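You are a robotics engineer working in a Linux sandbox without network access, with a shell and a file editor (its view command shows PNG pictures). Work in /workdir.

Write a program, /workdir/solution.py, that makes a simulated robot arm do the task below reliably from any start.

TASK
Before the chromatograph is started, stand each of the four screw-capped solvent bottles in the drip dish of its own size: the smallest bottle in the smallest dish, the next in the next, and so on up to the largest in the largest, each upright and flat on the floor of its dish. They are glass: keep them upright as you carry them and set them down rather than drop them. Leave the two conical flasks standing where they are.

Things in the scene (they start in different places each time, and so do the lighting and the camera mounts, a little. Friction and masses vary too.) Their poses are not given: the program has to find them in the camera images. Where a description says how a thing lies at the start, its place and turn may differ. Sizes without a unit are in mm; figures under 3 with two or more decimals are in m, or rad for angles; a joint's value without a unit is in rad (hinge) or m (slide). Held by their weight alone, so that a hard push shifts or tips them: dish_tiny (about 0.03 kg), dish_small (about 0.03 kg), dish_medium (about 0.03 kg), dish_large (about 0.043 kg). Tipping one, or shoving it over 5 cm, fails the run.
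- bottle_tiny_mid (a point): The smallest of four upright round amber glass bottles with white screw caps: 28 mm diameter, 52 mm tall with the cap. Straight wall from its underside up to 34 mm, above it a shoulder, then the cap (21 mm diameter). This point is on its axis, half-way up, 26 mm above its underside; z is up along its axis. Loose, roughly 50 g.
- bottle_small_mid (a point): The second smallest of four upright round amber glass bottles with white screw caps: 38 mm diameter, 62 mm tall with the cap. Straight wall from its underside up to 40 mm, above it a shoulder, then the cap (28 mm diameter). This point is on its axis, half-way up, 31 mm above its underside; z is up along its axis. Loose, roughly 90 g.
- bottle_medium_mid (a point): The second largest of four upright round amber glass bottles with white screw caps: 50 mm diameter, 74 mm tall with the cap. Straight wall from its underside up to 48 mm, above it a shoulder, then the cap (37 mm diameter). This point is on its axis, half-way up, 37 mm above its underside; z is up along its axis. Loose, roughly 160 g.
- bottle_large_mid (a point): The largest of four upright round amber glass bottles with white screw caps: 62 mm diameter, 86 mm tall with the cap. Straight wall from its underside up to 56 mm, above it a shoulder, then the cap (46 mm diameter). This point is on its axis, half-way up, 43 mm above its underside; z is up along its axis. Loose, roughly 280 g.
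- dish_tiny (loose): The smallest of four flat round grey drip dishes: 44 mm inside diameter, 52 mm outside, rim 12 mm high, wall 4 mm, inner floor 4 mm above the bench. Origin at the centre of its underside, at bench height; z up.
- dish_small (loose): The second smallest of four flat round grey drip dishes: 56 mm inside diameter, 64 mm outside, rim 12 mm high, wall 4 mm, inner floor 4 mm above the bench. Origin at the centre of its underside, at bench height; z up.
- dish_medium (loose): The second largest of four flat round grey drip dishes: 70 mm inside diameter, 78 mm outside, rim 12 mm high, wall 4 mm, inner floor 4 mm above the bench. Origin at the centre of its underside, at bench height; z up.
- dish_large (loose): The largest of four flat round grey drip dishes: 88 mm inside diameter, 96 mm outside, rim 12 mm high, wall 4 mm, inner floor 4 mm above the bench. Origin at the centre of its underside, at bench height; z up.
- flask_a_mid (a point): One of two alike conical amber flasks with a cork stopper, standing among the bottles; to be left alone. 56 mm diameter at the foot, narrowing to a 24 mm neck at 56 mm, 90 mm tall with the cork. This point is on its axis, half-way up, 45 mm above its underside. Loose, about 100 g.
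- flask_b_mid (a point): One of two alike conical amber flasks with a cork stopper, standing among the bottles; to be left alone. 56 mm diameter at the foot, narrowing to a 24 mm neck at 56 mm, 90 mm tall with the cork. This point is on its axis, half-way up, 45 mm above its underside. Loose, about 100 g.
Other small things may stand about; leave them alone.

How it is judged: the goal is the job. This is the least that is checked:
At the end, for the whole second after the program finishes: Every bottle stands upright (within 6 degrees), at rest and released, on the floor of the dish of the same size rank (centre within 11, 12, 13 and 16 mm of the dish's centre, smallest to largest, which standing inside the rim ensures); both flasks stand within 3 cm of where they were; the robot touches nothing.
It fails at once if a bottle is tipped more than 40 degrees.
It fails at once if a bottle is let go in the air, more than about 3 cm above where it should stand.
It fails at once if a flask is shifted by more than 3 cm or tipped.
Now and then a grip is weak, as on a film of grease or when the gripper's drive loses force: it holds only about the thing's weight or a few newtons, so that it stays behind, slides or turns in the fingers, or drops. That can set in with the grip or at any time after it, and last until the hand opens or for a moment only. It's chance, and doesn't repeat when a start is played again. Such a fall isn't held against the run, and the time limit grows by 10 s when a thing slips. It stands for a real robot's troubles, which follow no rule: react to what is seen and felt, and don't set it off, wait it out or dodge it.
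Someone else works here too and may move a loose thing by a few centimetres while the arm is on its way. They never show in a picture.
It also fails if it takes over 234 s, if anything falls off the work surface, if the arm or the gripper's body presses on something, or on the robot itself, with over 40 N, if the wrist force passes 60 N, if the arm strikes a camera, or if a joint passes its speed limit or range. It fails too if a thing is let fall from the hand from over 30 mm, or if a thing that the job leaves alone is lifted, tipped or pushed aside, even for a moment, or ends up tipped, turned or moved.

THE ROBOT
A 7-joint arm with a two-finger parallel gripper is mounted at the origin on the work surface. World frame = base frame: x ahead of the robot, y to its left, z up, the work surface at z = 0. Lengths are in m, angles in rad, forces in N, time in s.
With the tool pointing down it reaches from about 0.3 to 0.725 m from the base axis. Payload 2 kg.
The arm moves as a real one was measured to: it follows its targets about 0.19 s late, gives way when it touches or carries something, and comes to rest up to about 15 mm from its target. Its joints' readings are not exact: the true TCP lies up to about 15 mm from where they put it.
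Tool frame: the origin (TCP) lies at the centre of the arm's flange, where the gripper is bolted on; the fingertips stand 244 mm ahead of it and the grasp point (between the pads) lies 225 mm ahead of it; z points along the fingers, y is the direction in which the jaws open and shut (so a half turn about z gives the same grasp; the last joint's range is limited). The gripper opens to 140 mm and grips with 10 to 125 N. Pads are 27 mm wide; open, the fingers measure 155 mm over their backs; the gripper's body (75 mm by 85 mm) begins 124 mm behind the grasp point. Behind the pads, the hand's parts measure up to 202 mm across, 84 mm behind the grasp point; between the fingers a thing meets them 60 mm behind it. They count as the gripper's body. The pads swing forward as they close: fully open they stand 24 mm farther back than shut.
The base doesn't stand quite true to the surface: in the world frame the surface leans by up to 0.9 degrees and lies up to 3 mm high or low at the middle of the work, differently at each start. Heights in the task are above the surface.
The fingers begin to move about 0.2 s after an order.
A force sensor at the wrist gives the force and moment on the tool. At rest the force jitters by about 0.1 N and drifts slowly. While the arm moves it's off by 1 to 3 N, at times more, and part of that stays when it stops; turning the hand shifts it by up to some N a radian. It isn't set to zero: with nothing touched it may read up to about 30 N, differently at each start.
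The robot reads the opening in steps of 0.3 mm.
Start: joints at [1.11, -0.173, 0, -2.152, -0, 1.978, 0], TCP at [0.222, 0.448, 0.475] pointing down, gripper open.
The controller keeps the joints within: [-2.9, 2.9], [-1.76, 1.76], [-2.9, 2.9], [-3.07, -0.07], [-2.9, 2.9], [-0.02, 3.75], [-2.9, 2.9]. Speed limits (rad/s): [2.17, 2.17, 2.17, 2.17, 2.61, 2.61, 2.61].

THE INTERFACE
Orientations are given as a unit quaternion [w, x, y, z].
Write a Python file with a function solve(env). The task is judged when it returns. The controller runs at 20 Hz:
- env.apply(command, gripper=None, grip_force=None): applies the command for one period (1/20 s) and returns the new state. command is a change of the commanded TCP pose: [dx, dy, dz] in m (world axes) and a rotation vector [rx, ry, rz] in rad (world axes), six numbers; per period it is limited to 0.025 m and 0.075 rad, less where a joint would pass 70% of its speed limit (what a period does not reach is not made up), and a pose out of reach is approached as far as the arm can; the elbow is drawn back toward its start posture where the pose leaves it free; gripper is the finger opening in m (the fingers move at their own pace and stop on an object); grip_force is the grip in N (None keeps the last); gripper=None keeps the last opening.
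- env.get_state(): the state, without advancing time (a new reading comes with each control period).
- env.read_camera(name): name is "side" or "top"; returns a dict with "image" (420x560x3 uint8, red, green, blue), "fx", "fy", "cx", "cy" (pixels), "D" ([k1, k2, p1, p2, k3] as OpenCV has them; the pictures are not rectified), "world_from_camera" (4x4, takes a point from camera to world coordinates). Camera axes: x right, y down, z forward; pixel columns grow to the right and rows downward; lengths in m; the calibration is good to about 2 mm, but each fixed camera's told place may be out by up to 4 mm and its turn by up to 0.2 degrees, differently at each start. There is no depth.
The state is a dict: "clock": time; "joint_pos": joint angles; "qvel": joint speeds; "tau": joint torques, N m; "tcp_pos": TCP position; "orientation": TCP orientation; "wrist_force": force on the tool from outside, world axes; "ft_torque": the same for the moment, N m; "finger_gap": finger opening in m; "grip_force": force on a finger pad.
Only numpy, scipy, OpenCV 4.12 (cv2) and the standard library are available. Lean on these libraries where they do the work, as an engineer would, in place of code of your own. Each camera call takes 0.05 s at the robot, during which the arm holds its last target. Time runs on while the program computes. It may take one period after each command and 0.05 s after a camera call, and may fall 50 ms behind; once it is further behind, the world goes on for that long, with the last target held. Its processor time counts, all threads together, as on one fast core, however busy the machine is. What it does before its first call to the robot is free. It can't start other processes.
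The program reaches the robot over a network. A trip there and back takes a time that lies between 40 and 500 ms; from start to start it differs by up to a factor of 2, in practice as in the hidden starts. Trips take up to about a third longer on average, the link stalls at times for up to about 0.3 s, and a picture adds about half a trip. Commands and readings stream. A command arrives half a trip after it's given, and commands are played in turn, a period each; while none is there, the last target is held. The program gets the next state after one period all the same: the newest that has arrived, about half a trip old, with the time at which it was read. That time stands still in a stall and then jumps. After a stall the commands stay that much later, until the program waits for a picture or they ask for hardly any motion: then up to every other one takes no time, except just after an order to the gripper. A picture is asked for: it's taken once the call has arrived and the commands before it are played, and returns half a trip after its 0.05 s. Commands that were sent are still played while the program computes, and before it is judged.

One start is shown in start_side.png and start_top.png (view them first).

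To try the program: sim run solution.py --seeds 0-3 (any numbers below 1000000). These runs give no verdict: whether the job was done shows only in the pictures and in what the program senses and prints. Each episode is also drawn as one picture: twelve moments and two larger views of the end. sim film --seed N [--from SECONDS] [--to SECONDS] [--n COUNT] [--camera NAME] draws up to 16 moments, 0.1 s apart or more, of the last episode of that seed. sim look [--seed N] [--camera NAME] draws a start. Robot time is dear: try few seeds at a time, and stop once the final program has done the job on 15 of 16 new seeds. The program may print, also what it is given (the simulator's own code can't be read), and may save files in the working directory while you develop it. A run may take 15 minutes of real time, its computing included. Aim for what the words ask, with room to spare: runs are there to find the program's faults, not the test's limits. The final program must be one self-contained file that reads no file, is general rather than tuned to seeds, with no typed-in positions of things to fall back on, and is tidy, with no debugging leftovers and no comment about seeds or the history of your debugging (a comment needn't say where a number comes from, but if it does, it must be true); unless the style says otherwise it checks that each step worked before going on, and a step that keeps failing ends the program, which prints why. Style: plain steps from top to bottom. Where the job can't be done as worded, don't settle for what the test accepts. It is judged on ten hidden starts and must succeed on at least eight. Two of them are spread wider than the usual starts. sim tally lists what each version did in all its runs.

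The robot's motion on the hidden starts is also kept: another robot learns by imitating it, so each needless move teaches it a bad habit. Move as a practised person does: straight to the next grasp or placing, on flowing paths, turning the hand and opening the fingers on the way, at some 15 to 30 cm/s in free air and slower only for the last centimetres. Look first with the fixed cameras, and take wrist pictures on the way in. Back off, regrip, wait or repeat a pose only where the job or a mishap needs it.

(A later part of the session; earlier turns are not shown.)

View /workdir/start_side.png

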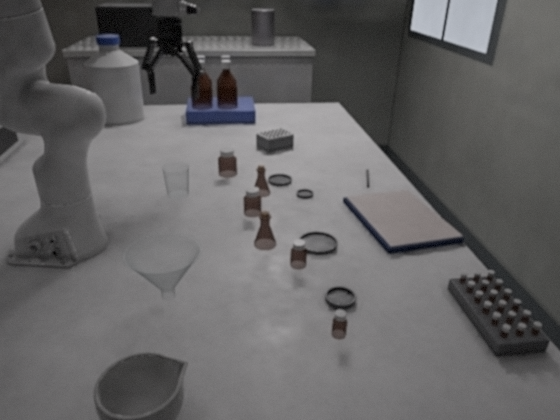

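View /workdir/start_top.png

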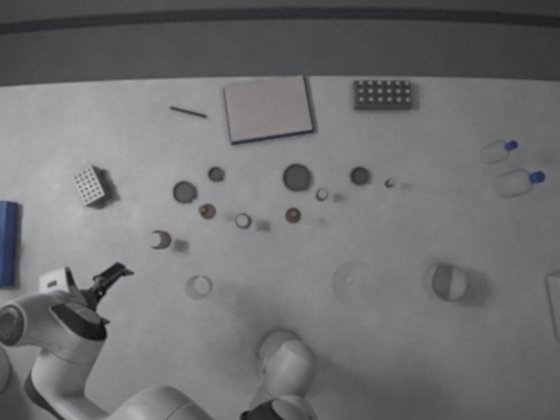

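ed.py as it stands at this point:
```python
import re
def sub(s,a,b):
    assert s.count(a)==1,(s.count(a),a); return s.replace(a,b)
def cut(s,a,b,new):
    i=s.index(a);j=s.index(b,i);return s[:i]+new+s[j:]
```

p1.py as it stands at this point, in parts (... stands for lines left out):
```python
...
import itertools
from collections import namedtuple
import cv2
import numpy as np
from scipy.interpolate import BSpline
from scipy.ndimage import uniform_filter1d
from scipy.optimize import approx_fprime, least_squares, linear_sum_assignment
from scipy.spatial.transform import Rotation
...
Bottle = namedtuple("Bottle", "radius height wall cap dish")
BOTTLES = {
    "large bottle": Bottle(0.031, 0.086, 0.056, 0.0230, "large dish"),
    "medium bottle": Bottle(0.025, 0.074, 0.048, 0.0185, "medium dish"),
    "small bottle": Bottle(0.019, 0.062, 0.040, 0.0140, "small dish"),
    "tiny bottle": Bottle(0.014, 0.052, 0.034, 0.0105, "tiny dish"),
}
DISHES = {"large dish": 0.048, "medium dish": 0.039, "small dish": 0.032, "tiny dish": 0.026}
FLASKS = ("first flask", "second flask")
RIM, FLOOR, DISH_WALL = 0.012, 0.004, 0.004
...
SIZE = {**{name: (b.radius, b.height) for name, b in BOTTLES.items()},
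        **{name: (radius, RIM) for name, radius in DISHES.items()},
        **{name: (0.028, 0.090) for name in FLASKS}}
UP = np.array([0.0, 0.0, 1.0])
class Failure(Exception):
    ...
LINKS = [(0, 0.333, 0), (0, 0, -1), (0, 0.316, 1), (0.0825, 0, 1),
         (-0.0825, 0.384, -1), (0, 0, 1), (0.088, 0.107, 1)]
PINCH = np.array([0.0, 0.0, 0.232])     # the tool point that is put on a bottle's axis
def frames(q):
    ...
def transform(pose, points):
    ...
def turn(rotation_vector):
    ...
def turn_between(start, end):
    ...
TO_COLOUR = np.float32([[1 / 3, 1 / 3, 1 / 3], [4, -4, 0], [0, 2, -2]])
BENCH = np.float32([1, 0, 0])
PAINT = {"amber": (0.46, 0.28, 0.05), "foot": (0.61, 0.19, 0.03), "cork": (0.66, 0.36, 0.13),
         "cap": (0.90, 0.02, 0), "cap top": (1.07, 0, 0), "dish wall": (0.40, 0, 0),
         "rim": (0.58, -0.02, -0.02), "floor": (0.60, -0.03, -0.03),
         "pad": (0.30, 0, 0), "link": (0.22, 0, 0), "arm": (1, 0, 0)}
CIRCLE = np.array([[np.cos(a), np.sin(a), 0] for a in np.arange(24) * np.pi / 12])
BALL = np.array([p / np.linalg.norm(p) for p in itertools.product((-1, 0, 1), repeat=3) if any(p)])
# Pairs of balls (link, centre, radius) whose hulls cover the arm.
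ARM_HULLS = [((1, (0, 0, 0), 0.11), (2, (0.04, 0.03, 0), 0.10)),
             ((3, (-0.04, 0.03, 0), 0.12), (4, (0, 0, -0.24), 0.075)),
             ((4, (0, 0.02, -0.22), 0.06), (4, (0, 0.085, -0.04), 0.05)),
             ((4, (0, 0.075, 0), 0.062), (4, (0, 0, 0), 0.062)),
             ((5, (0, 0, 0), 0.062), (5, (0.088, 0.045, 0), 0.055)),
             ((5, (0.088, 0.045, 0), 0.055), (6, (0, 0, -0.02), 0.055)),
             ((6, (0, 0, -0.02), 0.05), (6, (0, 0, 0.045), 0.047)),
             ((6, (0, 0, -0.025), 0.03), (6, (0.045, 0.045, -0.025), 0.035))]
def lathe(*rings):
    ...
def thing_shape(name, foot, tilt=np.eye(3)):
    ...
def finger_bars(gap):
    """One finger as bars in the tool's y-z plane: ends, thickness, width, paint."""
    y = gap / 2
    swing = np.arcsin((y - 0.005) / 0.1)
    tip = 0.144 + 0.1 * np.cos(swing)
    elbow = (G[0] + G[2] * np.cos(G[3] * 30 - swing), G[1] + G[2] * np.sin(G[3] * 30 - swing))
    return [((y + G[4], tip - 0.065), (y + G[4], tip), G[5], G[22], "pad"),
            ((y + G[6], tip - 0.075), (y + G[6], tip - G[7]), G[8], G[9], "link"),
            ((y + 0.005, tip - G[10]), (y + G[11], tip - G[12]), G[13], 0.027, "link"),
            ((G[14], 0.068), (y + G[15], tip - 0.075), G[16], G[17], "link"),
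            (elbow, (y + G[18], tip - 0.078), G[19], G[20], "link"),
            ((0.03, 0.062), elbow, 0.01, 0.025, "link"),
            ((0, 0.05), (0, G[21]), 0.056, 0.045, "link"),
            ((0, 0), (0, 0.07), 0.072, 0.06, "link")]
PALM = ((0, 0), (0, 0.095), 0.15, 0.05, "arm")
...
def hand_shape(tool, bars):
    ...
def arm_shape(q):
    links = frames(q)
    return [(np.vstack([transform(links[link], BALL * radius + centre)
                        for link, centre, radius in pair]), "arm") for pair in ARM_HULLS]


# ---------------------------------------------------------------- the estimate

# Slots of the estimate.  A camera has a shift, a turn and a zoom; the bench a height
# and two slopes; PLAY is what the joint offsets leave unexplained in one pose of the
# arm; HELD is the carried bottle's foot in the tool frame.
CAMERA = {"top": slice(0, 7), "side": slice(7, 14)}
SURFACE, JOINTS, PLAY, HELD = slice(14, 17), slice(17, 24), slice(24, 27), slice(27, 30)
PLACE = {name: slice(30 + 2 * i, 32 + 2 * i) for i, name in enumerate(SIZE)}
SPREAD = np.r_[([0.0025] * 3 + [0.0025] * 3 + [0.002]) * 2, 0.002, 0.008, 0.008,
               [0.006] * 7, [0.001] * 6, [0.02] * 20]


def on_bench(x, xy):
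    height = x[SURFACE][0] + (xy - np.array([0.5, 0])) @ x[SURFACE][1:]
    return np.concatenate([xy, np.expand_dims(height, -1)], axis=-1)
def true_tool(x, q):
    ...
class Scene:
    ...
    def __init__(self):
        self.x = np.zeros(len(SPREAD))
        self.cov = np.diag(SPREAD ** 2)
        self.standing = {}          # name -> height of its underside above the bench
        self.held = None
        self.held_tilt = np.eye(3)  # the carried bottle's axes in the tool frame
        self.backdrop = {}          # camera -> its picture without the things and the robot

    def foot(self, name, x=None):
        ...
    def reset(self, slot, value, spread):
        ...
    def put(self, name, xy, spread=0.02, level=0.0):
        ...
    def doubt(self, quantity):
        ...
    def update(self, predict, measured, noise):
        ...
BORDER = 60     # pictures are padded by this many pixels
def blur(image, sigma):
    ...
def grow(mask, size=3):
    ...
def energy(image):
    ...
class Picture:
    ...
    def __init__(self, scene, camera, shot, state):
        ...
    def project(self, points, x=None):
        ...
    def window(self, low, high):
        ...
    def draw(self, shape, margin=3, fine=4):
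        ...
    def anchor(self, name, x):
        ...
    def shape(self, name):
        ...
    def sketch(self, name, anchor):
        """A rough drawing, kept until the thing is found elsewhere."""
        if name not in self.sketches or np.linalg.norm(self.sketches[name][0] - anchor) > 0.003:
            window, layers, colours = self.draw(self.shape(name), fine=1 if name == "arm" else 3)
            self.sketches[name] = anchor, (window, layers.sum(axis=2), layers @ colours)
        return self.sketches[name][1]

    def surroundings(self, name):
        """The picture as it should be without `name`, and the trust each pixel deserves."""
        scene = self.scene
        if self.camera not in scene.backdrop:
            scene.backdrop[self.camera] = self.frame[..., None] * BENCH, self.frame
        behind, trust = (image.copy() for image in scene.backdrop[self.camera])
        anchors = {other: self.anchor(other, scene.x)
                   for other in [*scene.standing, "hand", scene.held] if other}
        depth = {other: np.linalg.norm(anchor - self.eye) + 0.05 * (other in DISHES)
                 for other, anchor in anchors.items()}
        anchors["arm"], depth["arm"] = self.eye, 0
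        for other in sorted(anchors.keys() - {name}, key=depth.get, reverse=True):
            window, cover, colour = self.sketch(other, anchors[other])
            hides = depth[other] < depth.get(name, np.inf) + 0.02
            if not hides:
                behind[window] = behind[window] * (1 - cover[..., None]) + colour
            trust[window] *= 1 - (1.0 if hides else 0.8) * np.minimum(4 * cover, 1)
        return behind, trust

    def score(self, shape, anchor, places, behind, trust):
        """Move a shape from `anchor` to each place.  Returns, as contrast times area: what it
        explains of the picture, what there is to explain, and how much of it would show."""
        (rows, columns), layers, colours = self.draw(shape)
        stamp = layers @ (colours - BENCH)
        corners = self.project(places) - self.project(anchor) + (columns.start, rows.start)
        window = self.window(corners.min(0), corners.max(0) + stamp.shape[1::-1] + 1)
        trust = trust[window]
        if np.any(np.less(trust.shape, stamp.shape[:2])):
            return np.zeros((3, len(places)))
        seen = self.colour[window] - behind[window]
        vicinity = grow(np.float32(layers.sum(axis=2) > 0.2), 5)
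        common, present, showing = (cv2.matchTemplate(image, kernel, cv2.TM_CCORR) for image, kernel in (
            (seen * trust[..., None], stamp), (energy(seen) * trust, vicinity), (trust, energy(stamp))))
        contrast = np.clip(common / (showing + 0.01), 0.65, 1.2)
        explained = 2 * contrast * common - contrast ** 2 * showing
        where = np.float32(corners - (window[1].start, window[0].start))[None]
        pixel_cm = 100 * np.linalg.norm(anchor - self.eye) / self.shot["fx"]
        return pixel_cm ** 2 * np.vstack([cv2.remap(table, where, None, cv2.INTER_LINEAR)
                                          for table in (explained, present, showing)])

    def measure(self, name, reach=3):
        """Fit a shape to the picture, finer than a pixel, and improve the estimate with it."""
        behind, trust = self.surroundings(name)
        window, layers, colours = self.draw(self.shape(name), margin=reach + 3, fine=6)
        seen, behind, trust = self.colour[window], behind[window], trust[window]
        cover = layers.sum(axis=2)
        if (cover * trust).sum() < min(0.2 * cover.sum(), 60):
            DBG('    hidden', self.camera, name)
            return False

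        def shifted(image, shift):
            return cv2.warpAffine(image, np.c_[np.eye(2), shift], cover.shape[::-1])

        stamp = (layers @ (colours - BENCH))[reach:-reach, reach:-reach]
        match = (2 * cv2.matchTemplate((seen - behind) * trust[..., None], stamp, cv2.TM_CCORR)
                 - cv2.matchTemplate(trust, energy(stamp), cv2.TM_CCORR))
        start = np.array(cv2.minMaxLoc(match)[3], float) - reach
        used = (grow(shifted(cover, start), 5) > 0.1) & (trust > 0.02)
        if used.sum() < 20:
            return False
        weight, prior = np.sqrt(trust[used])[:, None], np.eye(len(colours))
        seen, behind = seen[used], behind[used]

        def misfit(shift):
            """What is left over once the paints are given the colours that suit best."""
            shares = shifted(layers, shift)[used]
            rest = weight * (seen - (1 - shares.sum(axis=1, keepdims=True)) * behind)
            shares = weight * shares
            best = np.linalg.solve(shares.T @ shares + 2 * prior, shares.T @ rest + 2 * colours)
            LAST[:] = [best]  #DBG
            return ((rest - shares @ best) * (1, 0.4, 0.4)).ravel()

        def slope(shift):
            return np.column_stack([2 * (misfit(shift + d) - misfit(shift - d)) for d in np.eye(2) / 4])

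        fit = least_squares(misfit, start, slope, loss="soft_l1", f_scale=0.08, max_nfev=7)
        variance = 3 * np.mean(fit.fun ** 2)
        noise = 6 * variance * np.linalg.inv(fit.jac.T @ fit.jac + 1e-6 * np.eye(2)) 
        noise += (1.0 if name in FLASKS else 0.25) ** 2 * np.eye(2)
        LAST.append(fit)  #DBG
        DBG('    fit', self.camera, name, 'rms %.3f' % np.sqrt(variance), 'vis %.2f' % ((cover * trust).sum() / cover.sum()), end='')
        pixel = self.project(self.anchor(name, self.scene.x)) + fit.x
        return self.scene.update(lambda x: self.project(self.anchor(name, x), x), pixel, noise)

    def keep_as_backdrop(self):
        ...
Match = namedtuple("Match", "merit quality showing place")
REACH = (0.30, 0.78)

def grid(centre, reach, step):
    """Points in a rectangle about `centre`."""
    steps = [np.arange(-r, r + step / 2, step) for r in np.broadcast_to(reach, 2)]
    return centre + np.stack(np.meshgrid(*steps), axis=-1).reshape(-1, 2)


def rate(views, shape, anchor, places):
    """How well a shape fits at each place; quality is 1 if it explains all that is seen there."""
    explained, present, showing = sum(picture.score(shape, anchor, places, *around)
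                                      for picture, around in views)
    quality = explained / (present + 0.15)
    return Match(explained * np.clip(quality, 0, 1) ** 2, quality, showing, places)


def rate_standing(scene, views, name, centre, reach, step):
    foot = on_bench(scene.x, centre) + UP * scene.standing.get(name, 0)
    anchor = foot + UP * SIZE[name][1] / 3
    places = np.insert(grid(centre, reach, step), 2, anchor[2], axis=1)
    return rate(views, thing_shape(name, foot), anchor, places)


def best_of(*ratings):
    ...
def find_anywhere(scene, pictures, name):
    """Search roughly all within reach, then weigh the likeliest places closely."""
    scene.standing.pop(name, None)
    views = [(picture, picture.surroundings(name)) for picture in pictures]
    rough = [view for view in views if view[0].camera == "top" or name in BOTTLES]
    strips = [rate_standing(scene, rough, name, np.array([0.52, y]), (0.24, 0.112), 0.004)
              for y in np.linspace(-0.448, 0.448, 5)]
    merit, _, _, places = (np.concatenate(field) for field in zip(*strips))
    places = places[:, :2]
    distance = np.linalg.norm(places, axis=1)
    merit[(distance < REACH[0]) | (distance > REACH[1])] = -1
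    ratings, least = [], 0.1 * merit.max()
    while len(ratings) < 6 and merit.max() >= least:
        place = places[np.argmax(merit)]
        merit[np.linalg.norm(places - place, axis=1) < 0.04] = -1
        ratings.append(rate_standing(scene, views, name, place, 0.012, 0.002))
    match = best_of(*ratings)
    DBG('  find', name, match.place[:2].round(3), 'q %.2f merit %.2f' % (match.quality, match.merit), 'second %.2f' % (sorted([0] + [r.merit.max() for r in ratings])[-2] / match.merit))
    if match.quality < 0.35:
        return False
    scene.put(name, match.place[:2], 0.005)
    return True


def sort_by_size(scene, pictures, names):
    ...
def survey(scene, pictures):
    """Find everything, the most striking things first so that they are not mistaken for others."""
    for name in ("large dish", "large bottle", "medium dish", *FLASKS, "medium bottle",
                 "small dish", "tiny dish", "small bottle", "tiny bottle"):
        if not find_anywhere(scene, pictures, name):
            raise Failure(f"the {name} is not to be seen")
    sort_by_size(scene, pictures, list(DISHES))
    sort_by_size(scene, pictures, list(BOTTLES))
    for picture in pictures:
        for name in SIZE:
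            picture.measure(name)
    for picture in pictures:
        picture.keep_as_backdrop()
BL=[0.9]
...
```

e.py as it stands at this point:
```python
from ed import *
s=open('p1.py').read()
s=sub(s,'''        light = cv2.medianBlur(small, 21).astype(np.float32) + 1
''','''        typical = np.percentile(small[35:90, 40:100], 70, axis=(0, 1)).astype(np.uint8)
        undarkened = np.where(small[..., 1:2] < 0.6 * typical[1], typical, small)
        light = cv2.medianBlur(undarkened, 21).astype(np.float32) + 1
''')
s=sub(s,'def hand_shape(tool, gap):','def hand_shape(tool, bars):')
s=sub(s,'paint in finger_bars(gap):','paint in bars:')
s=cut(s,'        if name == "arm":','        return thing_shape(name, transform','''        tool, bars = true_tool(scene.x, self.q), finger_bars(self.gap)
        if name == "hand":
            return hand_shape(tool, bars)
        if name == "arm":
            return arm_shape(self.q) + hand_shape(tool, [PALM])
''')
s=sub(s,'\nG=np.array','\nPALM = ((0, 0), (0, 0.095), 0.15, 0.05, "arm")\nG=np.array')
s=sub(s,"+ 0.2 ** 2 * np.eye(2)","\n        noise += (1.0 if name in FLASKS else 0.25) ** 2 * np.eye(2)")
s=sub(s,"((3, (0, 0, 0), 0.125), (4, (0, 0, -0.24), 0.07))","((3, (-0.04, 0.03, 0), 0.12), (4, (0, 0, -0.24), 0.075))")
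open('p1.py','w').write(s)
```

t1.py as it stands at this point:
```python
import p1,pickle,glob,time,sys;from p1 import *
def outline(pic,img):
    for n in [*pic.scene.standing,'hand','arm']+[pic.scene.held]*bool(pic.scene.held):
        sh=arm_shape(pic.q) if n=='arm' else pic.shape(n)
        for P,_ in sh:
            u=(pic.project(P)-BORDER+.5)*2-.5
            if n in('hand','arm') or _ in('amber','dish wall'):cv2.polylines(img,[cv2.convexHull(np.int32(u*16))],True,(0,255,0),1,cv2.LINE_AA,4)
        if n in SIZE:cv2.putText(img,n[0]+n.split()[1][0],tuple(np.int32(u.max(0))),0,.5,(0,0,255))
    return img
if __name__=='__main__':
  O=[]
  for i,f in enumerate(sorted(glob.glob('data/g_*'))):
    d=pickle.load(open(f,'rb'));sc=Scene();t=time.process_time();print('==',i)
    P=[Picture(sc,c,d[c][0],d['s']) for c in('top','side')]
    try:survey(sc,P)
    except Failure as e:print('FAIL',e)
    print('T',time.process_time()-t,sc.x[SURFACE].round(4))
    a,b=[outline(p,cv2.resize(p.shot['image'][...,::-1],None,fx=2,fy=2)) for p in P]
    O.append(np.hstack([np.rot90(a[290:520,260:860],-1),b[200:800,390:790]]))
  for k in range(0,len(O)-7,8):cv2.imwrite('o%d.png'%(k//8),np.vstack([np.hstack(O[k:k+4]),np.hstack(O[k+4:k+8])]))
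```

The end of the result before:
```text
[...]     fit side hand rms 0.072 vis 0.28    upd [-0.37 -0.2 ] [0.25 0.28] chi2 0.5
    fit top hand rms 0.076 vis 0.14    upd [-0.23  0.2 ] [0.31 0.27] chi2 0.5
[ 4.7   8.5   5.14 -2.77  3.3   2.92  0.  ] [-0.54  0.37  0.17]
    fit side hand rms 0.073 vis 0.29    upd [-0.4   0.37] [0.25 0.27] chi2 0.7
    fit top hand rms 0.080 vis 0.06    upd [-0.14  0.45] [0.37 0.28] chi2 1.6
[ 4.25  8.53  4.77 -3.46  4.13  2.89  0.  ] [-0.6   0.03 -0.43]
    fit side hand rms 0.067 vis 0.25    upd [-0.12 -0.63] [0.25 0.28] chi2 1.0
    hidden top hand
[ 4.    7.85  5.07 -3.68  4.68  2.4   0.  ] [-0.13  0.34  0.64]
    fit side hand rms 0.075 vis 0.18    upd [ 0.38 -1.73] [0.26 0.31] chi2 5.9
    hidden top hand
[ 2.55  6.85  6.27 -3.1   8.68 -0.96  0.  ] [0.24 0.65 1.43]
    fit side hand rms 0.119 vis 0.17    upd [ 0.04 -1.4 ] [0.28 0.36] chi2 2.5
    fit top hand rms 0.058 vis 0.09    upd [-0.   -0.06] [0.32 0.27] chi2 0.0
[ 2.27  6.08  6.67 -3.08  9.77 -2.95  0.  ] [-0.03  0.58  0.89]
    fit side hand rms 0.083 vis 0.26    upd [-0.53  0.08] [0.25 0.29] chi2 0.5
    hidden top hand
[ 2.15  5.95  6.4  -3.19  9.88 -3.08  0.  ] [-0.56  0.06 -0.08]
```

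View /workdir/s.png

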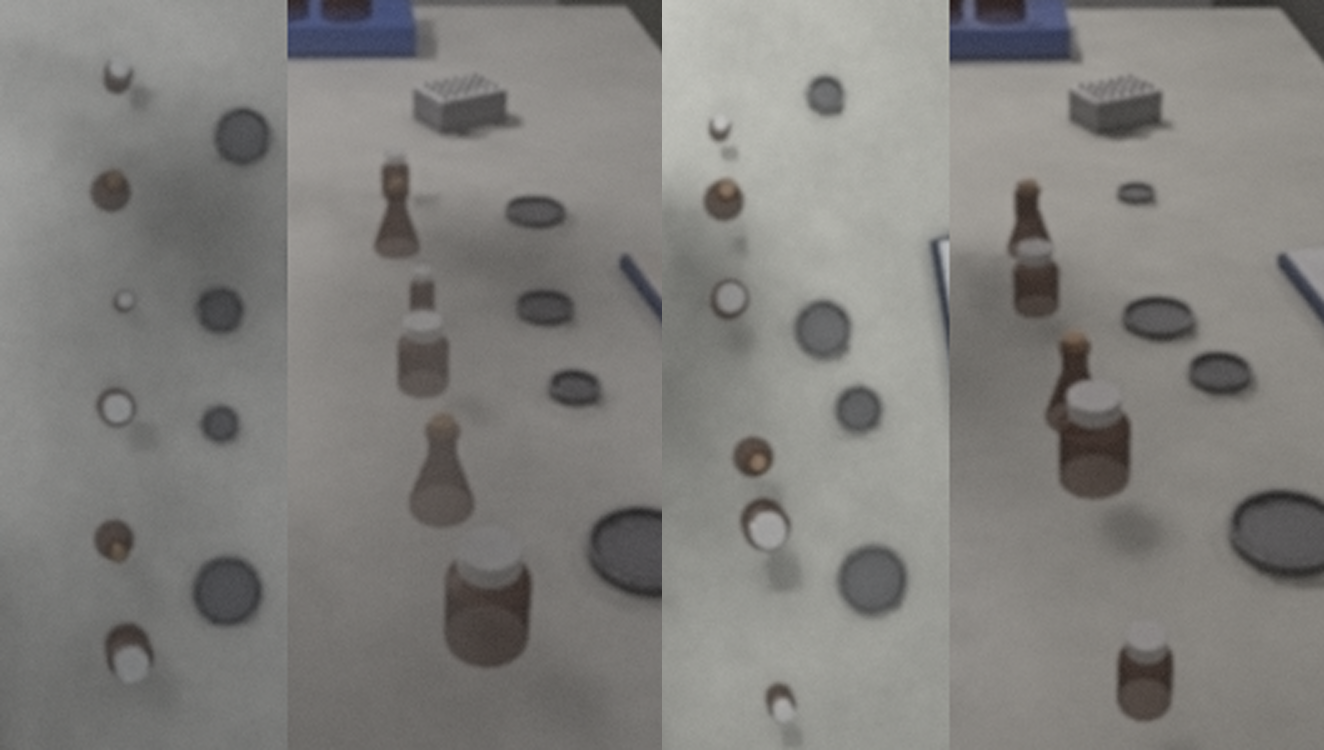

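```bash
cd /workdir; cat > e.py <<'E'
from ed import *
s=open('p1.py').read()
s=cut(s,'    elbow = (G[0]','def hand_shape','''    elbow = (0.028 + 0.033 * np.cos(0.84 - swing), 0.062 + 0.033 * np.sin(0.84 - swing))
    return [((y + 0.004, tip - 0.065), (y + 0.004, tip), 0.004, 0.027, "pad"),
            ((y + 0.008, tip - 0.075), (y + 0.008, tip - 0.0374), 0.006, 0.018, "link"),
            ((y + 0.005, tip - 0.070), (y + 0.0286, tip - 0.0806), 0.005, 0.027, "link"),
            ((0.012, 0.068), (y + 0.0066, tip - 0.075), 0.0067, 0.028, "link"),
            (elbow, (y + 0.0254, tip - 0.078), 0.0075, 0.025, "link")]


''')
s=sub(s,'# Pairs of balls','PALM = ((0, 0.045), (0, 0.1), 0.135, 0.06, "arm")\n# Pairs of balls')
s=sub(s,'BL[0]','0.9');s=sub(s,'BL=[0.9]\n','')
s=''.join(l for l in s.splitlines(True) if '#DBG' not in l)
s=sub(s,'[0.001] * 6','[0.0015] * 6')
s=cut(s,'    def score(','        contrast = np.clip','''    def score(self, name, shape, anchor, places, behind, trust):
        """Move a shape from `anchor` to each place.  Returns, as contrast times area: what it
        explains of the picture, what there is to explain, and how much of it would show."""
        (rows, columns), layers, colours = self.draw(shape)
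        colours = self.scene.colours.get((self.camera, name), colours)
        stamp, cover = layers @ (colours - BENCH), layers.sum(axis=2)
        corners = self.project(places) - self.project(anchor) + (columns.start, rows.start)
        window = self.window(corners.min(0), corners.max(0) + cover.shape[::-1] + 1)
        trust = trust[window]
        if np.any(np.less(trust.shape, cover.shape)):
            return np.zeros((3, len(places)))
        # Where the shape covers something dark, it darkens the picture that much less.
        seen, dark = self.colour[window] - behind[window], 1 - behind[window][..., 0]

        def correlate(images, kernels):
            return cv2.matchTemplate(np.dstack(images) * trust[..., None], np.dstack(kernels), cv2.TM_CCORR)

        common = correlate([seen, seen[..., 0] * dark], [stamp, cover])
        present = correlate([energy(seen)], [grow(np.float32(cover > 0.2), 5)])
        showing = correlate([np.ones_like(dark), 2 * dark, dark ** 2],
                            [energy(stamp), stamp[..., 0] * cover, cover ** 2])
''')
s=sub(s,'''            self.sketches[name] = anchor''','''            colours = self.scene.colours.get((self.camera, name), colours)
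            self.sketches[name] = anchor''')
s=sub(s,'''        self.backdrop = {} ''','''        self.colours = {}           # (camera, name) -> the colours it was last seen in
        self.backdrop = {} ''')
s=cut(s,'        def misfit(','        def slope','''        def repaint(shift):
            """The colours that suit the paints best, and what they leave unexplained."""
            shares = shifted(layers, shift)[used]
            rest = weight * (seen - (1 - shares.sum(axis=1, keepdims=True)) * behind)
            shares = weight * shares
            best = np.linalg.solve(shares.T @ shares + 2 * prior, shares.T @ rest + 2 * colours)
            return np.float32(best), rest - shares @ best

        def misfit(shift):
            return (repaint(shift)[1] * (1, 0.4, 0.4)).ravel()

''')
s=sub(s,'''        return self.scene.update(lambda x: self.project(self.anchor(name, x), x), pixel, noise)
''','''        if not self.scene.update(lambda x: self.project(self.anchor(name, x), x), pixel, noise):
            return False
        self.scene.colours[self.camera, name] = repaint(fit.x)[0]
        return True
''')
s=sub(s,'(1.0 if hides else 0.8)','(1.0 if hides else 0.7)')
s=sub(s,'def rate(views, shape','def rate(views, name, shape');s=sub(s,'picture.score(shape','picture.score(name, shape');s=sub(s,'rate(views, thing_shape','rate(views, name, thing_shape')
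s=sub(s,'np.clip(quality, 0, 1) ** 2','np.clip(quality, 0, 1) ** 4');s=sub(s,'0.1 * merit.max()','0.02 * merit.max()')
s=sub(s,'''not to be seen")
''','''not to be seen")
        if len(scene.standing) <= 3:    # enough to bring the two cameras into rough agreement
            for picture in pictures:
                picture.measure(name)
    scene.cov, scene.colours = np.diag(SPREAD ** 2), {}
''')
s=sub(s,'''    for picture in pictures:
        picture.keep''','''    for picture in pictures:
        if picture.camera == "top":     # from the side the raised hand is lost in the clutter
            picture.measure("hand", reach=6)
        picture.keep''')
s=sub(s,'DBG=print\n','')
open('p1.py','w').write(s)
E
python3 e.py; cat > p2.py <<'E'


# --------------------------------------------------------------- moving the arm

PERIOD = 0.05
CRUISE, ACCELERATION, TURN_RATE = 0.28, 0.7, 0.8
# The arm as fitted to its logged motion: soft springs and dampers at the joints and at
# the flange, dry friction in the joints, and the controller's pull on the elbow.
JOINT_SPRING, TOOL_SPRING = np.diag([40, 30, 50, 25, 35, 25, 10]), np.diag([597] * 3 + [19.3] * 3)
JOINT_DAMPER, TOOL_DAMPER = np.diag([3.9, 6.4, 1.4, 4.5, 1.8, 0.7, 0.8]), np.diag([41] * 3 + [1.5] * 3)
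FRICTION_UP = np.array([0.76, 0.48, 0.69, 0.87, 0.99, 0.69, 0.35])
FRICTION_DOWN = -np.array([0.50, 2.12, 0.54, 0.70, 0.87, 0.93, 0.22])
ELBOW_PULL = np.array([0, 0, 0.037, 0, 0.037, 0.037, 0])


def jacobian(links):
    axes = links[:, :3, 2]
    return np.vstack([np.cross(axes, links[-1, :3, 3] - links[:, :3, 3]).T, axes.T])


class Arm:
    """Leads the pinch point, as the joints read it, along paths.  Readings come too late to
    steer by, so friction is cancelled on a model, which is checked whenever the arm rests."""

    def __init__(self, env):
        self.env, self.state = env, env.get_state()
        self.home = self.q_wanted = self.q_due = self.q_target = self.q_model = self.state["joint_pos"]
        self.point, self.axes = self.pose(self.home)
        self.flange = self.point - self.axes @ PINCH, self.axes     # as last commanded
        self.opening = self.state["finger_gap"]
        self.drag, self.trim, self.sag = np.zeros(7), np.zeros(6), np.zeros(6)

    @staticmethod
    def pose(q):
        tool = frames(q)[-1]
        return transform(tool, PINCH), tool[:3, :3]

    def follow(self, q, origin, axes, pull=1.0):
        """The joints the controller goes to in one period, for a flange pose near `q`."""
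        for share in (pull, 0):
            links = frames(q)
            slope, elbow = jacobian(links), share * ELBOW_PULL * (self.home - q)
            miss = np.r_[origin - links[-1, :3, 3], turn_between(links[-1, :3, :3], axes)]
            q = q + elbow + slope.T @ np.linalg.solve(slope @ slope.T + 1e-5 * np.eye(6), miss - slope @ elbow)
        return q

    def joints_for(self, point, axes):
        q, swing = self.q_wanted, turn_between(self.axes, axes)
        for share in np.linspace(0.125, 1, 8):
            between = turn(share * swing) @ self.axes
            q = self.follow(q, self.point + share * (point - self.point) - between @ PINCH, between,
                            pull=15 * np.linalg.norm(point - self.point))
        return q

    def step(self, point, axes):
        """Command one period."""
        self.point, self.axes = point, axes
        axes = turn(-self.sag[3:]) @ axes
        origin = point - self.sag[:3] - axes @ PINCH
        q = self.follow(self.q_wanted, origin, axes)
        slope = jacobian(frames(self.q_model))
        spring = JOINT_SPRING + slope.T @ TOOL_SPRING @ slope
        damper = JOINT_DAMPER + slope.T @ TOOL_DAMPER @ slope + PERIOD / 2 * spring

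        # Lead the target by what friction will take, and by what the model still falls short.
        change = np.clip((q - self.q_wanted) / 0.004, -0.3, 0.3) * (FRICTION_UP - FRICTION_DOWN)
        self.drag = np.clip(self.drag + change, FRICTION_DOWN, FRICTION_UP)
        self.trim = 0.97 * self.trim + 0.25 * slope @ (self.q_due - self.q_model)
        self.q_wanted, self.q_due = q, self.q_due + 0.4 * (q - self.q_due)
        lead = slope @ np.linalg.solve(spring, self.drag) + self.trim
        origin, axes = origin + lead[:3], turn(lead[3:]) @ axes
        command = np.r_[origin - self.flange[0], turn_between(self.flange[1], axes)]
        self.flange = origin, axes

        self.q_target = self.follow(self.q_target, origin, axes)
        torque, speed = spring @ (self.q_target - self.q_model), np.zeros(7)
        for j in list(range(7)) * 5:
            drive = torque[j] - damper[j] @ speed + damper[j, j] * speed[j]
            speed[j] = (drive - min(max(drive, FRICTION_DOWN[j]), FRICTION_UP[j])) / damper[j, j]
        self.q_model = self.q_model + PERIOD * speed
        self.state = self.env.apply(command, gripper=self.opening, grip_force=GRIP_FORCE)
        REC.append((self.state, self.flange, self.point, self.q_model))  #DBG

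    def hold(self, periods=1):
        for _ in range(periods):
            self.step(self.point, self.axes)

    def wait_until(self, done, seconds):
        for _ in range(round(seconds / PERIOD)):
            if done():
                return True
            self.hold()
        return False

    def steady(self, key, tolerance):
        """A test that holds once a reading has stayed the same for a moment."""
        since = self.state

        def test():
            nonlocal since
            if np.linalg.norm(self.state[key] - since[key]) > tolerance:
                since = self.state
            return self.state["clock"] - since["clock"] > 0.12
        return test

    def adopt_reading(self):
        """At rest: go on from where the arm has come to, which shows the model's error."""
        read, axes = self.pose(self.state["joint_pos"])
        model, model_axes = self.pose(self.q_model)
        sag = np.r_[read - model, turn_between(model_axes, axes)]
        DBG('  rest: off', (1e3 * (read - self.point)).round(1), 'sag', (1e3 * sag).round(1))
        self.point = self.point + sag[:3] - self.sag[:3]
        self.axes = turn(sag[3:]) @ turn(-self.sag[3:]) @ self.axes
        self.sag = sag

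    def photograph(self, scene, camera):
        shot = self.env.read_camera(camera)
        self.state = self.env.get_state()
        SHOTS.append((camera, shot, self.state, copy.copy(scene), scene.x.copy(), dict(scene.standing), len(REC)))  #DBG
        return Picture(scene, camera, shot, self.state)

    def run(self, path, opening, landing, stop):
        """Follow a path, ending at the speed `landing`; False if `stop` cut it short."""
        length = path.length
        heading = np.gradient(path.points, length, axis=0)
        bend = np.linalg.norm(np.gradient(heading, length, axis=0), axis=1)
        twist = np.gradient(path.turned, length) * np.linalg.norm(path.swing)
        limit = np.min([np.sqrt(1.5 * ACCELERATION / (bend + 1e-6)), TURN_RATE / (twist + 1e-6),
                        landing + 4 * (length[-1] - length)], axis=0).clip(0.01, CRUISE)
        limit[[0, -1]] = 0
        speed = np.sqrt(np.min(limit ** 2 + 2 * ACCELERATION * np.abs(length - length[:, None]), axis=1))
        time = np.r_[0, np.cumsum(2 * np.diff(length) / (speed[1:] + speed[:-1]))]
        clock = np.arange(0, time[-1] + 2 * PERIOD, PERIOD)
        for gone in uniform_filter1d(np.interp(clock, time, length), 3, mode="nearest"):
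            if opening is not None and gone > length[-1] / 2:
                self.opening = opening
            self.step(np.array([np.interp(gone, length, axis) for axis in path.points.T]),
                      turn(np.interp(gone, length, path.turned) * path.swing) @ path.axes)
            if stop and stop():
                return False
        return True


# -------------------------------------------------------------------- planning

LEANS = np.radians([28, 18, 0])
GRIP_FORCE = 40
GRASP_ROOM, RELEASE_ROOM = 0.038, 0.024     # opening beyond the bottle's diameter
MARGIN = 0.025                              # kept from things on the way
Path = namedtuple("Path", "points length axes swing turned")


def hand_axes(yaw, lean):
    """Jaws opening along the direction `yaw`, the wrist leaning to the left of it."""
    return Rotation.from_euler("ZYX", [yaw + np.pi / 2, lean, np.pi]).as_matrix()


def yaw_of(axes):
    return np.arctan2(axes[1, 1], axes[0, 1])


def pinch_height(name):
    return 0.023 + 0.52 * BOTTLES[name].radius


def hand_points(scene, opening):
    """Points all over the hand and what it holds, about the pinch point, in tool axes."""
    bars = hand_shape(np.eye(4), finger_bars(opening) + [PALM])
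    ends = np.array([corners for corners, _ in bars]).reshape(-1, 2, 2, 3)
    points = [np.linspace(ends[:, 0], ends[:, 1], 4).reshape(-1, 3)]
    if scene.held:
        points.append(thing_shape(scene.held, scene.x[HELD], scene.held_tilt)[0][0][::2])
    return np.vstack(points) - PINCH


def clearances(scene, names, points):
    """The distance of each named thing from each cloud of points."""
    out = []
    for name in names:
        x, y, z = np.moveaxis(points - scene.foot(name), -1, 0)
        radius, height = SIZE[name]
        if name in FLASKS:
            radius = np.interp(z, (0, 0.056), (radius, 0.014))
        out.append(np.maximum(np.sqrt(x * x + y * y) - radius, z - height).min(axis=-1))
    return np.array(out)


def choose_yaw(scene, name, site, lean, usual=None):
    """The turn of the hand about a bottle at `site` that leaves room to the neighbours, and its cost."""
    point = scene.foot(site) + UP * pinch_height(name)
    bearing = np.arctan2(point[1], point[0])
    usual = max(0.8 * bearing, 0.4 * bearing) if usual is None else usual
    yaws = usual + np.radians(np.arange(-90, 91, 10))
    yaws = yaws[(yaws - bearing > -1.5) & (yaws - bearing < 1.1)]   # the last joint's range
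    axes = np.array([hand_axes(yaw, lean) for yaw in yaws])
    opening = 2 * BOTTLES[name].radius + (GRASP_ROOM if site == name else RELEASE_ROOM)
    others = [other for other in scene.standing if other != name and other not in DISHES]
    room = clearances(scene, others, hand_points(scene, opening) @ axes.transpose(0, 2, 1) + point)
    stretch = np.linalg.norm((point - 0.34 * axes[:, :, 2])[:, :2], axis=1)
    cost = ((np.maximum(MARGIN - room.min(axis=0), 0) / 0.012) ** 2 + np.abs(yaws - usual)
            + (np.maximum(stretch - 0.70, 0) / 0.02) ** 2)
    return yaws[np.argmin(cost)], cost.min()


def choose_lean(scene, name):
    """A bottle stays upright only if it is taken and set down with the same lean."""
    return min(LEANS, key=lambda lean: sum(choose_yaw(scene, name, site, lean)[1]
                                           for site in (name, BOTTLES[name].dish)) - 4 * lean)


def choose_order(scene, start):
    """The order of the bottles with the least travel and the fewest tall neighbours in the way."""
    feet = {name: scene.foot(name) for name in SIZE}

    def cost(order):
        total, here, tall = 0, start, {name: feet[name] for name in (*BOTTLES, *FLASKS)}
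        for name in order:
            source, dish = tall.pop(name), feet[BOTTLES[name].dish]
            apart = np.linalg.norm(np.array([source, dish])[:, None] - list(tall.values()), axis=2)
            total += np.linalg.norm(source - here) + 8 * np.maximum(0.12 - apart, 0).sum()
            here = tall[name] = dish
        return total
    return list(min(itertools.permutations(BOTTLES), key=cost))


def arch(arm, goal, axes, rise, drop):
    """Up by `rise`, across, and down by `drop` to the goal, with rounded corners."""
    corners = [arm.point] + [arm.point + UP * rise] * int(rise > 0) + [goal + UP * drop] * int(drop > 0) + [goal]
    controls = [corners[0]]
    for a, b in zip(corners, corners[1:]):
        share = min(0.45, 0.09 / (np.linalg.norm(b - a) + 1e-6))
        controls += [a + share * (b - a), b - share * (b - a), b]
    knots = np.r_[0, 0, 0, np.linspace(0, 1, len(controls) - 2), 1, 1, 1]
    points = BSpline(knots, np.array(controls), 3)(np.linspace(0, 1, 400))
    gone = np.r_[0, np.cumsum(np.linalg.norm(np.diff(points, axis=0), axis=1) + 1e-8)]
    length = np.linspace(0, gone[-1], 161)
    points = np.column_stack([np.interp(length, gone, axis) for axis in points.T])
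    share = np.interp(length, (0.5 * rise, length[-1] - 0.5 * drop), (0, 1))
    return Path(points, length, arm.axes, turn_between(arm.axes, axes), share ** 2 * (3 - 2 * share))


def travel(arm, scene, goal, axes, rise=0.0, drop=0.0, opening=None, landing=CRUISE, stop=None):
    """Take the pinch point to a true position, on the lowest arch that clears everything."""
    q = arm.joints_for(goal, axes)
    error = transform(true_tool(scene.x, q), PINCH) - arm.pose(q)[0]
    gap = arm.opening or arm.state["finger_gap"]
    clouds = np.float32([hand_points(scene, gap)] * 21 + [hand_points(scene, opening or gap)] * 20)
    extra = np.zeros(2)
    while True:
        path = arch(arm, goal - error, axes, rise + extra[0], drop + extra[1])
        turns = Rotation.from_rotvec(np.outer(path.turned[::4], path.swing)).as_matrix() @ arm.axes
        room = clearances(scene, scene.standing, clouds @ turns.transpose(0, 2, 1) + (path.points[::4, None] + error))
        at_ends = room[:, [0, -1]].min(axis=1, keepdims=True)
        lack = (np.minimum(MARGIN, at_ends - 0.005) - room).max(axis=0)
        end = int(np.argmax(lack) > 20)
        if lack.max() <= 0 or extra[end] > 0.15:
            DBG('  travel t=%.1f' % arm.state['clock'], goal.round(3), 'yaw %.0f' % np.degrees(yaw_of(axes)), 'extra', extra, 'lack %.3f room %.3f' % (lack.max(), min([1] + [r.min() for r, n in zip(room, scene.standing) if n not in DISHES])))
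            return arm.run(path, opening, landing, stop)
        # Raise the end nearer to the obstacle, or the other one if that is far lower.
        tops = np.array([arm.point[2] + rise, goal[2] + drop]) + extra
        extra[1 - end if tops[end] > max(tops[1 - end], 0.17) and 6 < np.argmax(lack) < 34 else end] += 0.02


# --------------------------------------------------------------------- looking

def whereabouts(scene, pictures, name):
    """Whether a standing thing is "there", "hidden", "moved" or "gone", and its likeliest place."""
    views = [(picture, picture.surroundings(name)) for picture in pictures]
    centre = scene.foot(name)[:2]
    rating = rate_standing(scene, views, name, centre, 0.07, 0.002)
    close = np.linalg.norm(rating.place[:, :2] - centre, axis=1) < 0.007
    best, near = best_of(rating), best_of([field[close] for field in rating])
    if best.quality > 0.5 and best.merit > 1.5 * near.merit + 0.05:
        verdict = "moved"
    elif near.showing < 0.4:
        verdict = "hidden"
    else:
        verdict = "there" if near.quality > 0.25 else "gone"
    if verdict != "there" or near.quality < 0.55: DBG('  where', name, verdict, 'near q %.2f m %.2f s %.2f best q %.2f m %.2f' % (near.quality, near.merit, near.showing, best.quality, best.merit), (best.place[:2] - centre).round(3))  #DBG
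    return verdict, best.place[:2]


def slipped_pose(scene, pictures):
    """The carried bottle's foot and axes in the tool frame if it has slid or turned, else None."""
    name, tool = scene.held, true_tool(scene.x, pictures[0].q)
    views = [(picture, picture.surroundings(name)) for picture in pictures]
    ahead = np.cross(tool[:3, 1], UP)
    shifts = grid(np.array([0, -0.018]), (0.01, 0.024), 0.002) @ np.array([ahead, UP])
    options = []
    for angle in np.radians([0, 10, -10, 20, -20, 30, -30] if len(pictures) > 1 else [0, 20, -20]):
        roll = turn([0, angle, 0])
        foot, tilt = transform(tool, PINCH + roll @ (scene.x[HELD] - PINCH)), roll @ scene.held_tilt
        rating = rate(views, name, thing_shape(name, foot, tool[:3, :3] @ tilt), foot, foot + shifts)
        options.append((best_of(rating), tilt, 1 - 0.8 * abs(angle)))
        if angle == 0:
            near = best_of([field[np.linalg.norm(shifts, axis=1) < 0.005] for field in rating])
    best, tilt, plausibility = max(options, key=lambda option: option[0].merit * option[2])
    DBG('  held near q %.2f m %.2f' % (near.quality, near.merit), [round(float(o[0].merit), 2) for o in options], (transform(np.linalg.inv(tool), best.place) - scene.x[HELD]).round(3))
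    if best.quality > 0.45 and best.merit * plausibility > 1.5 * near.merit + 0.05:
        return transform(np.linalg.inv(tool), best.place), tilt
    return None


def look(arm, scene, target, tolerance):
    """Check the hand against `target` from the side, and from above too if that leaves doubt.
    Returns the names of the things that are no longer where they were."""
    arm.hold(4)
    scene.reset(PLAY, 0, SPREAD[PLAY])
    pictures, moved, measured = [], set(), set()
    for camera in ("side", "top"):
        pictures.append(arm.photograph(scene, camera))
        DBG(' look', camera, target, 't=%.2f' % arm.state['clock'])
        hand_seen = pictures[-1].measure("hand", reach=6)
        verdicts = {}
        for name in sorted(scene.standing, key=lambda name: name != target):
            if name in DISHES and name != target:
                continue
            verdicts[name], place = whereabouts(scene, pictures, name)
            if verdicts[name] == "moved" and camera == "top":
                scene.put(name, place, 0.005, scene.standing[name])
                moved.add(name)
        slip = scene.held and slipped_pose(scene, pictures)
        if camera == "side" and (slip or "moved" in verdicts.values() or verdicts[target] != "there"):
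            continue
        if slip:
            scene.reset(HELD, slip[0], (0.003, 0.001, 0.003))
            scene.held_tilt = slip[1]
        if verdicts[target] == "gone":
            search_again(arm, scene, target, pictures)
            return moved | {target}
        for picture, name in itertools.product(pictures, filter(None, (target, scene.held))):
            if (picture, name) not in measured and picture.measure(name):
                measured.add((picture, name))
        doubt = scene.doubt(lambda x: pictures[0].anchor(scene.held or "hand", x) - scene.foot(target, x))
        DBG('  doubt %.1f' % (1e3 * doubt))
        if hand_seen and (pictures[0], target) in measured and doubt < tolerance:
            break
    arm.adopt_reading()
    return moved


def search_again(arm, scene, name, pictures):
    """Find a lost thing anywhere, swinging the arm out of the view if need be."""
    arm.adopt_reading()
    if not find_anywhere(scene, pictures, name):
        aside = turn(UP * (0.6 if arm.point[1] < 0.15 else -0.7))
        goal = np.append((aside @ arm.point)[:2], 0.2)
        travel(arm, scene, goal, aside @ arm.axes, rise=max(0.18 - arm.point[2], 0))
        arm.hold(4)
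        pictures = [arm.photograph(scene, camera) for camera in CAMERA]
        arm.adopt_reading()
        if not find_anywhere(scene, pictures, name):
            raise Failure(f"the {name} is not standing anywhere in sight")
    for picture in pictures:
        picture.measure(name)


def is_seated(scene, name):
    bottle = BOTTLES[name]
    offset = np.linalg.norm((scene.foot(name) - scene.foot(bottle.dish))[:2])
    DBG('  seated?', name, '%.1f' % (1e3 * offset))
    return offset < DISHES[bottle.dish] - DISH_WALL - bottle.radius + 0.001


# ------------------------------------------------------------------- the steps

TRIES = 4
HOVER = 0.026       # a carried bottle's height above the dish's floor for the last look
PRESS = 0.004       # how far below the dish's floor it is aimed


def headroom(arm, scene):
    """How far the hand must rise to be free of the bottle between its fingers, if any."""
    tops = [scene.foot(name)[2] + SIZE[name][1] for name in BOTTLES.keys() & scene.standing.keys()
            if np.linalg.norm((scene.foot(name) - arm.point)[:2]) < 0.05]
    rise = max(tops, default=-1) + 0.045 - arm.point[2]
    return rise if rise > 0.025 else 0.0


def pick_up(arm, scene, name):
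    """Go above the bottle, look, go down and grip it; True if the grip is sound."""
    bottle, lean = BOTTLES[name], choose_lean(scene, name)
    width = 2 * bottle.radius
    yaw, _ = choose_yaw(scene, name, name, lean)
    DBG('PICK', name, 'lean %.0f' % np.degrees(lean))
    travel(arm, scene, scene.foot(name) + UP * (bottle.height + 0.036), hand_axes(yaw, lean),
           rise=headroom(arm, scene), opening=width + GRASP_ROOM)
    if look(arm, scene, name, tolerance=0.003):
        yaw, _ = choose_yaw(scene, name, name, lean, yaw)

    free = arm.state["wrist_force"]
    if not travel(arm, scene, scene.foot(name) + UP * pinch_height(name), hand_axes(yaw, lean),
                  drop=bottle.height + 0.015 - pinch_height(name), landing=0.04,
                  stop=lambda: np.linalg.norm(arm.state["wrist_force"] - free) > 12):
        print(f"The hand met something on its way down to the {name}.")
        return False
    arm.hold(2)
    arm.opening = 0.0
    shut = arm.steady("finger_gap", 0.0007)
    arm.wait_until(lambda: shut() and arm.state["finger_gap"] < width + GRASP_ROOM / 2, 2.5)
    DBG('  gripped t=%.2f gap %.1f force %.1f' % (arm.state['clock'], 1e3 * arm.state['finger_gap'], arm.state['grip_force']))
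    if abs(arm.state["finger_gap"] - width) > 0.004:
        print(f"The fingers did not close on the {name}.")
        let_go(arm, scene, name)
        return False

    # The fingers have centred the bottle; otherwise it is where it stood.
    arm.adopt_reading()
    q = arm.state["joint_pos"]

    def foot_in_hand(x):
        return transform(np.linalg.inv(true_tool(x, q)), scene.foot(name, x)) * (1, 0, 1)

    DBG('  pinch-foot', (1e3 * (transform(true_tool(scene.x, q), PINCH) - scene.foot(name))).round(1))
    scene.reset(HELD, foot_in_hand(scene.x), 0.05)
    scene.update(lambda x: x[HELD] - foot_in_hand(x), np.zeros(3), np.eye(3) * 0.001 ** 2)
    scene.held, scene.held_tilt = name, turn([0, lean, 0]) @ np.diag([1.0, -1.0, -1.0])
    del scene.standing[name]
    return True


def let_go(arm, scene, name):
    arm.opening = 2 * BOTTLES[name].radius + RELEASE_ROOM
    scene.held = None
    arm.hold(5)


def carry(arm, scene, name, height, yaw, **options):
    """Bring the carried bottle upright to `height` above the floor of its dish."""
    axes = turn(UP * (yaw + np.pi / 2)) @ scene.held_tilt.T
    foot = scene.foot(BOTTLES[name].dish) + UP * (FLOOR + height)
    return travel(arm, scene, foot + axes @ (PINCH - scene.x[HELD]), axes, **options)


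def touch_down(arm, scene, name, yaw):
    """Lower the bottle into its dish until it is borne; True if it met something."""
    start, free = arm.state["tcp_pos"][2], arm.state["wrist_force"][2]

    def push():
        return arm.state["wrist_force"][2] - free

    carry(arm, scene, name, -PRESS, yaw, drop=HOVER - PRESS, landing=0.02, stop=lambda: push() > 8)
    for _ in range(4):
        still = arm.steady("tcp_pos", 0.0004)
        arm.wait_until(lambda: still() and (push() > 5 or arm.state["tcp_pos"][2] < start - 0.002), 1.2)
        held_up = arm.pose(arm.state["joint_pos"])[0][2] - arm.point[2]
        DBG('  touch t=%.2f push %.1f held_up %.1f' % (arm.state['clock'], push(), 1e3 * held_up))
        if push() > 4 or (push() > 0.7 and held_up > 0.0015):
            return True
        start = arm.state["tcp_pos"][2]
        for _ in range(5):
            arm.step(arm.point - UP * 0.001, arm.axes)
    return False


def set_down(arm, scene, name):
    """Carry the bottle to its dish, look, lower it and let go; False if it was lost on the way."""
    bottle = BOTTLES[name]
    lean = np.arccos(-arm.axes[2, 2])
    yaw, _ = choose_yaw(scene, name, bottle.dish, lean)

    def lost():
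        return arm.state["finger_gap"] < 1.5 * bottle.cap

    def foot(x):
        return transform(true_tool(x, arm.state["joint_pos"]), x[HELD])

    def above_floor(x):
        return foot(x)[2:] - scene.foot(bottle.dish, x)[2] - FLOOR

    for attempt in range(TRIES):
        if not carry(arm, scene, name, HOVER, yaw, rise=0 if attempt else 0.045, stop=lost):
            return False
        if look(arm, scene, bottle.dish, tolerance=0 if attempt else 0.0022):
            yaw, _ = choose_yaw(scene, name, bottle.dish, lean, yaw)
        if lost():
            return False
        touched = touch_down(arm, scene, name, yaw)
        if lost():
            return False
        aside = np.linalg.norm((foot(scene.x) - scene.foot(bottle.dish))[:2])
        DBG('  down', name, (1e3 * (foot(scene.x) - scene.foot(bottle.dish) - UP * FLOOR)).round(1), 'gap %.1f force %.1f' % (1e3 * arm.state['finger_gap'], arm.state['grip_force']))
        if touched and aside < 0.007 and above_floor(scene.x)[0] < 0.005:
            scene.update(above_floor, np.zeros(1), np.eye(1) * 0.001 ** 2)
            scene.put(name, foot(scene.x)[:2], 0.003, FLOOR)
            let_go(arm, scene, name)
            return True
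        print(f"The {name} did not come down on the floor of its dish.")
    raise Failure(f"the {name} does not go into its dish")


def recover(arm, scene, name):
    """Find a bottle that has slipped out of the fingers."""
    print(f"The {name} slipped out of the fingers.")
    scene.held = None
    arm.hold(4)
    search_again(arm, scene, name, [arm.photograph(scene, camera) for camera in CAMERA])


def move_bottle(arm, scene, name):
    for _ in range(TRIES):
        if not pick_up(arm, scene, name):
            continue
        if set_down(arm, scene, name):
            return
        recover(arm, scene, name)
        if is_seated(scene, name):
            return
    raise Failure(f"the {name} cannot be held")


def solve(env):
    arm, scene = Arm(env), Scene()
    try:
        # 1. Find the bottles, the dishes and the flasks.
        survey(scene, [arm.photograph(scene, camera) for camera in CAMERA])
        waiting = choose_order(scene, arm.point)
        for _ in range(TRIES):
            # 2. Stand each bottle in its dish.
            for name in waiting:
                move_bottle(arm, scene, name)
            # 3. Lift the hand clear and check the result.
            travel(arm, scene, scene.foot(name) + UP * (SIZE[name][1] + 0.06), arm.axes)
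            look(arm, scene, name, tolerance=0.005)
            AUDIT(arm, scene)  #DBG
            waiting = [name for name in BOTTLES if not is_seated(scene, name)]
            if not waiting:
                print("All four bottles stand in their dishes.")
                return
        raise Failure(f"the {waiting[0]} does not stay in its dish")
    except Failure as failure:
        print(f"Stopped: {failure}.")
    finally: DUMP()  #DBG
E
cat > p3.py <<'E'
import copy,pickle,time
REC=[];SHOTS=[];TXT=[]
def DBG(*a,end='\n'): TXT.append(' '.join(map(str,a))+end)
_print=print
def print(*a): DBG('!!',*a);_print(*a)
def AUDIT(arm,scene): pass
def DUMP():
    fn='runs/%d'%(time.time_ns()//1000%10**10);open(fn+'.txt','w').write(''.join(TXT))
    bd=SHOTS[-1][3].backdrop
    pickle.dump((REC,[(c,s,st,dict(x=x,standing=sd,held=sc.held,held_tilt=sc.held_tilt,colours=sc.colours,backdrop=bd),n) for c,s,st,sc,x,sd,n in SHOTS]),open(fn+'.pkl','wb'))
    _print(fn,len(SHOTS),'pictures');_print(''.join(t for t in TXT if any(k in t for k in('down ','seated','moved','gone'))))
E
cat > mk.sh <<'E'
mkdir -p runs; cat p1.py p2.py p3.py > dev.py; cat p1.py p2.py | grep -v -E "DBG" > solution.py
E
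sh mk.sh; sed -i 's/^def outline/p1.DBG=print\ndef outline/' t1.py; export OMP_NUM_THREADS=1;  python3 t1.py > log; grep -E "^T" log | head -2; grep FAIL log;grep find log | sed 's/.*find \(.*\) q \(.*\)/\2 \1/' | sort -n | head -4;  grep sort log | awk '{print $NF,$0}' | sort -n | head -2; grep chi2 log | awk '{print $NF,$0}' | sort -rn | head -4
cat > t4.py <<'E'
from dev import *
import dev,glob
dev.DBG=dev._print
d=pickle.load(open(sorted(glob.glob('data/g_*'))[1],'rb'))
class E:
    def get_state(s):return d['s']
    def apply(s,c,**k):C.append(c);return d['s']
C=[];a=Arm(E());sc=Scene()
assert np.allclose(hand_axes(.3,.4)@turn([0,.4,0])@np.diag([1.,-1,-1]),turn(UP*(.3+np.pi/2)))
for g,y,k in[((.45,.25,.12),.4,{}),((.453,.248,.04),.4,dict(drop=.06,landing=.04)),((.6,-.3,.07),-.2,dict(rise=.08)),((.603,-.297,.04),-.2,dict(drop=.022,landing=.02)),((.45,-.1,.1),-.1,dict(rise=.08))]:
    n=len(C);t=time.process_time();travel(a,sc,np.array(g),hand_axes(y,.49),**k);a.hold(4);c=np.array(C[n:])
    print(len(c),(time.process_time()-t)/len(c),(1e3*(a.pose(a.q_model)[0]-g)).round(1),np.linalg.norm(c[:,:3],axis=1).max(),np.linalg.norm(c[:,3:],axis=1).max(),c[-1].round(4))
E
python3 t4.py
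```

```text
T 1.860313456 [ 0.0004 -0.0025  0.005 ]
T 1.6509776549999997 [-0.0003 -0.0047  0.0105]
0.71 merit 0.19 second 0.23 tiny bottle [0.408 0.328]
0.73 merit 4.09 second 0.10 second flask [0.436 0.176]
0.73 merit 4.86 second 0.54 large dish [0.656 0.3  ]
0.74 merit 2.31 second 0.00 tiny dish [0.592 0.084]
0.24   sort [0.93 0.83 0.92 0.9 ] margin 0.24
0.24   sort [0.96 0.96 0.95 0.93] margin 0.24
8.3     fit side medium dish rms 0.084 vis 1.00    upd [1.0539 1.3397] [0.2851 0.2706] chi2 8.3
6.9     fit side medium dish rms 0.042 vis 1.00    upd [-1.5168 -2.5813] [0.2745 0.2636] chi2 6.9
6.3     fit top hand rms 0.056 vis 0.25    upd [1.0677 4.2559] [0.2914 0.2636] chi2 6.3
6.1     fit side medium dish rms 0.172 vis 1.00    upd [ 1.9373 -1.3821] [0.9725 0.6945] chi2 6.1
Traceback (most recent call last):
  File "/workdir/t4.py", line 11, in <module>
    n=len(C);t=time.process_time();travel(a,sc,np.array(g),hand_axes(y,.49),**k);a.hold(4);c=np.array(C[n:])
                                   ~~~~~~^^^^^^^^^^^^^^^^^^^^^^^^^^^^^^^^^^^^^^^
  File "/workdir/dev.py", line 765, in travel
    at_ends = room[:, [0, -1]].min(axis=1, keepdims=True)
              ~~~~^^^^^^^^^^^^
IndexError: too many indices for array: array is 1-dimensional, but 2 were indexed
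```

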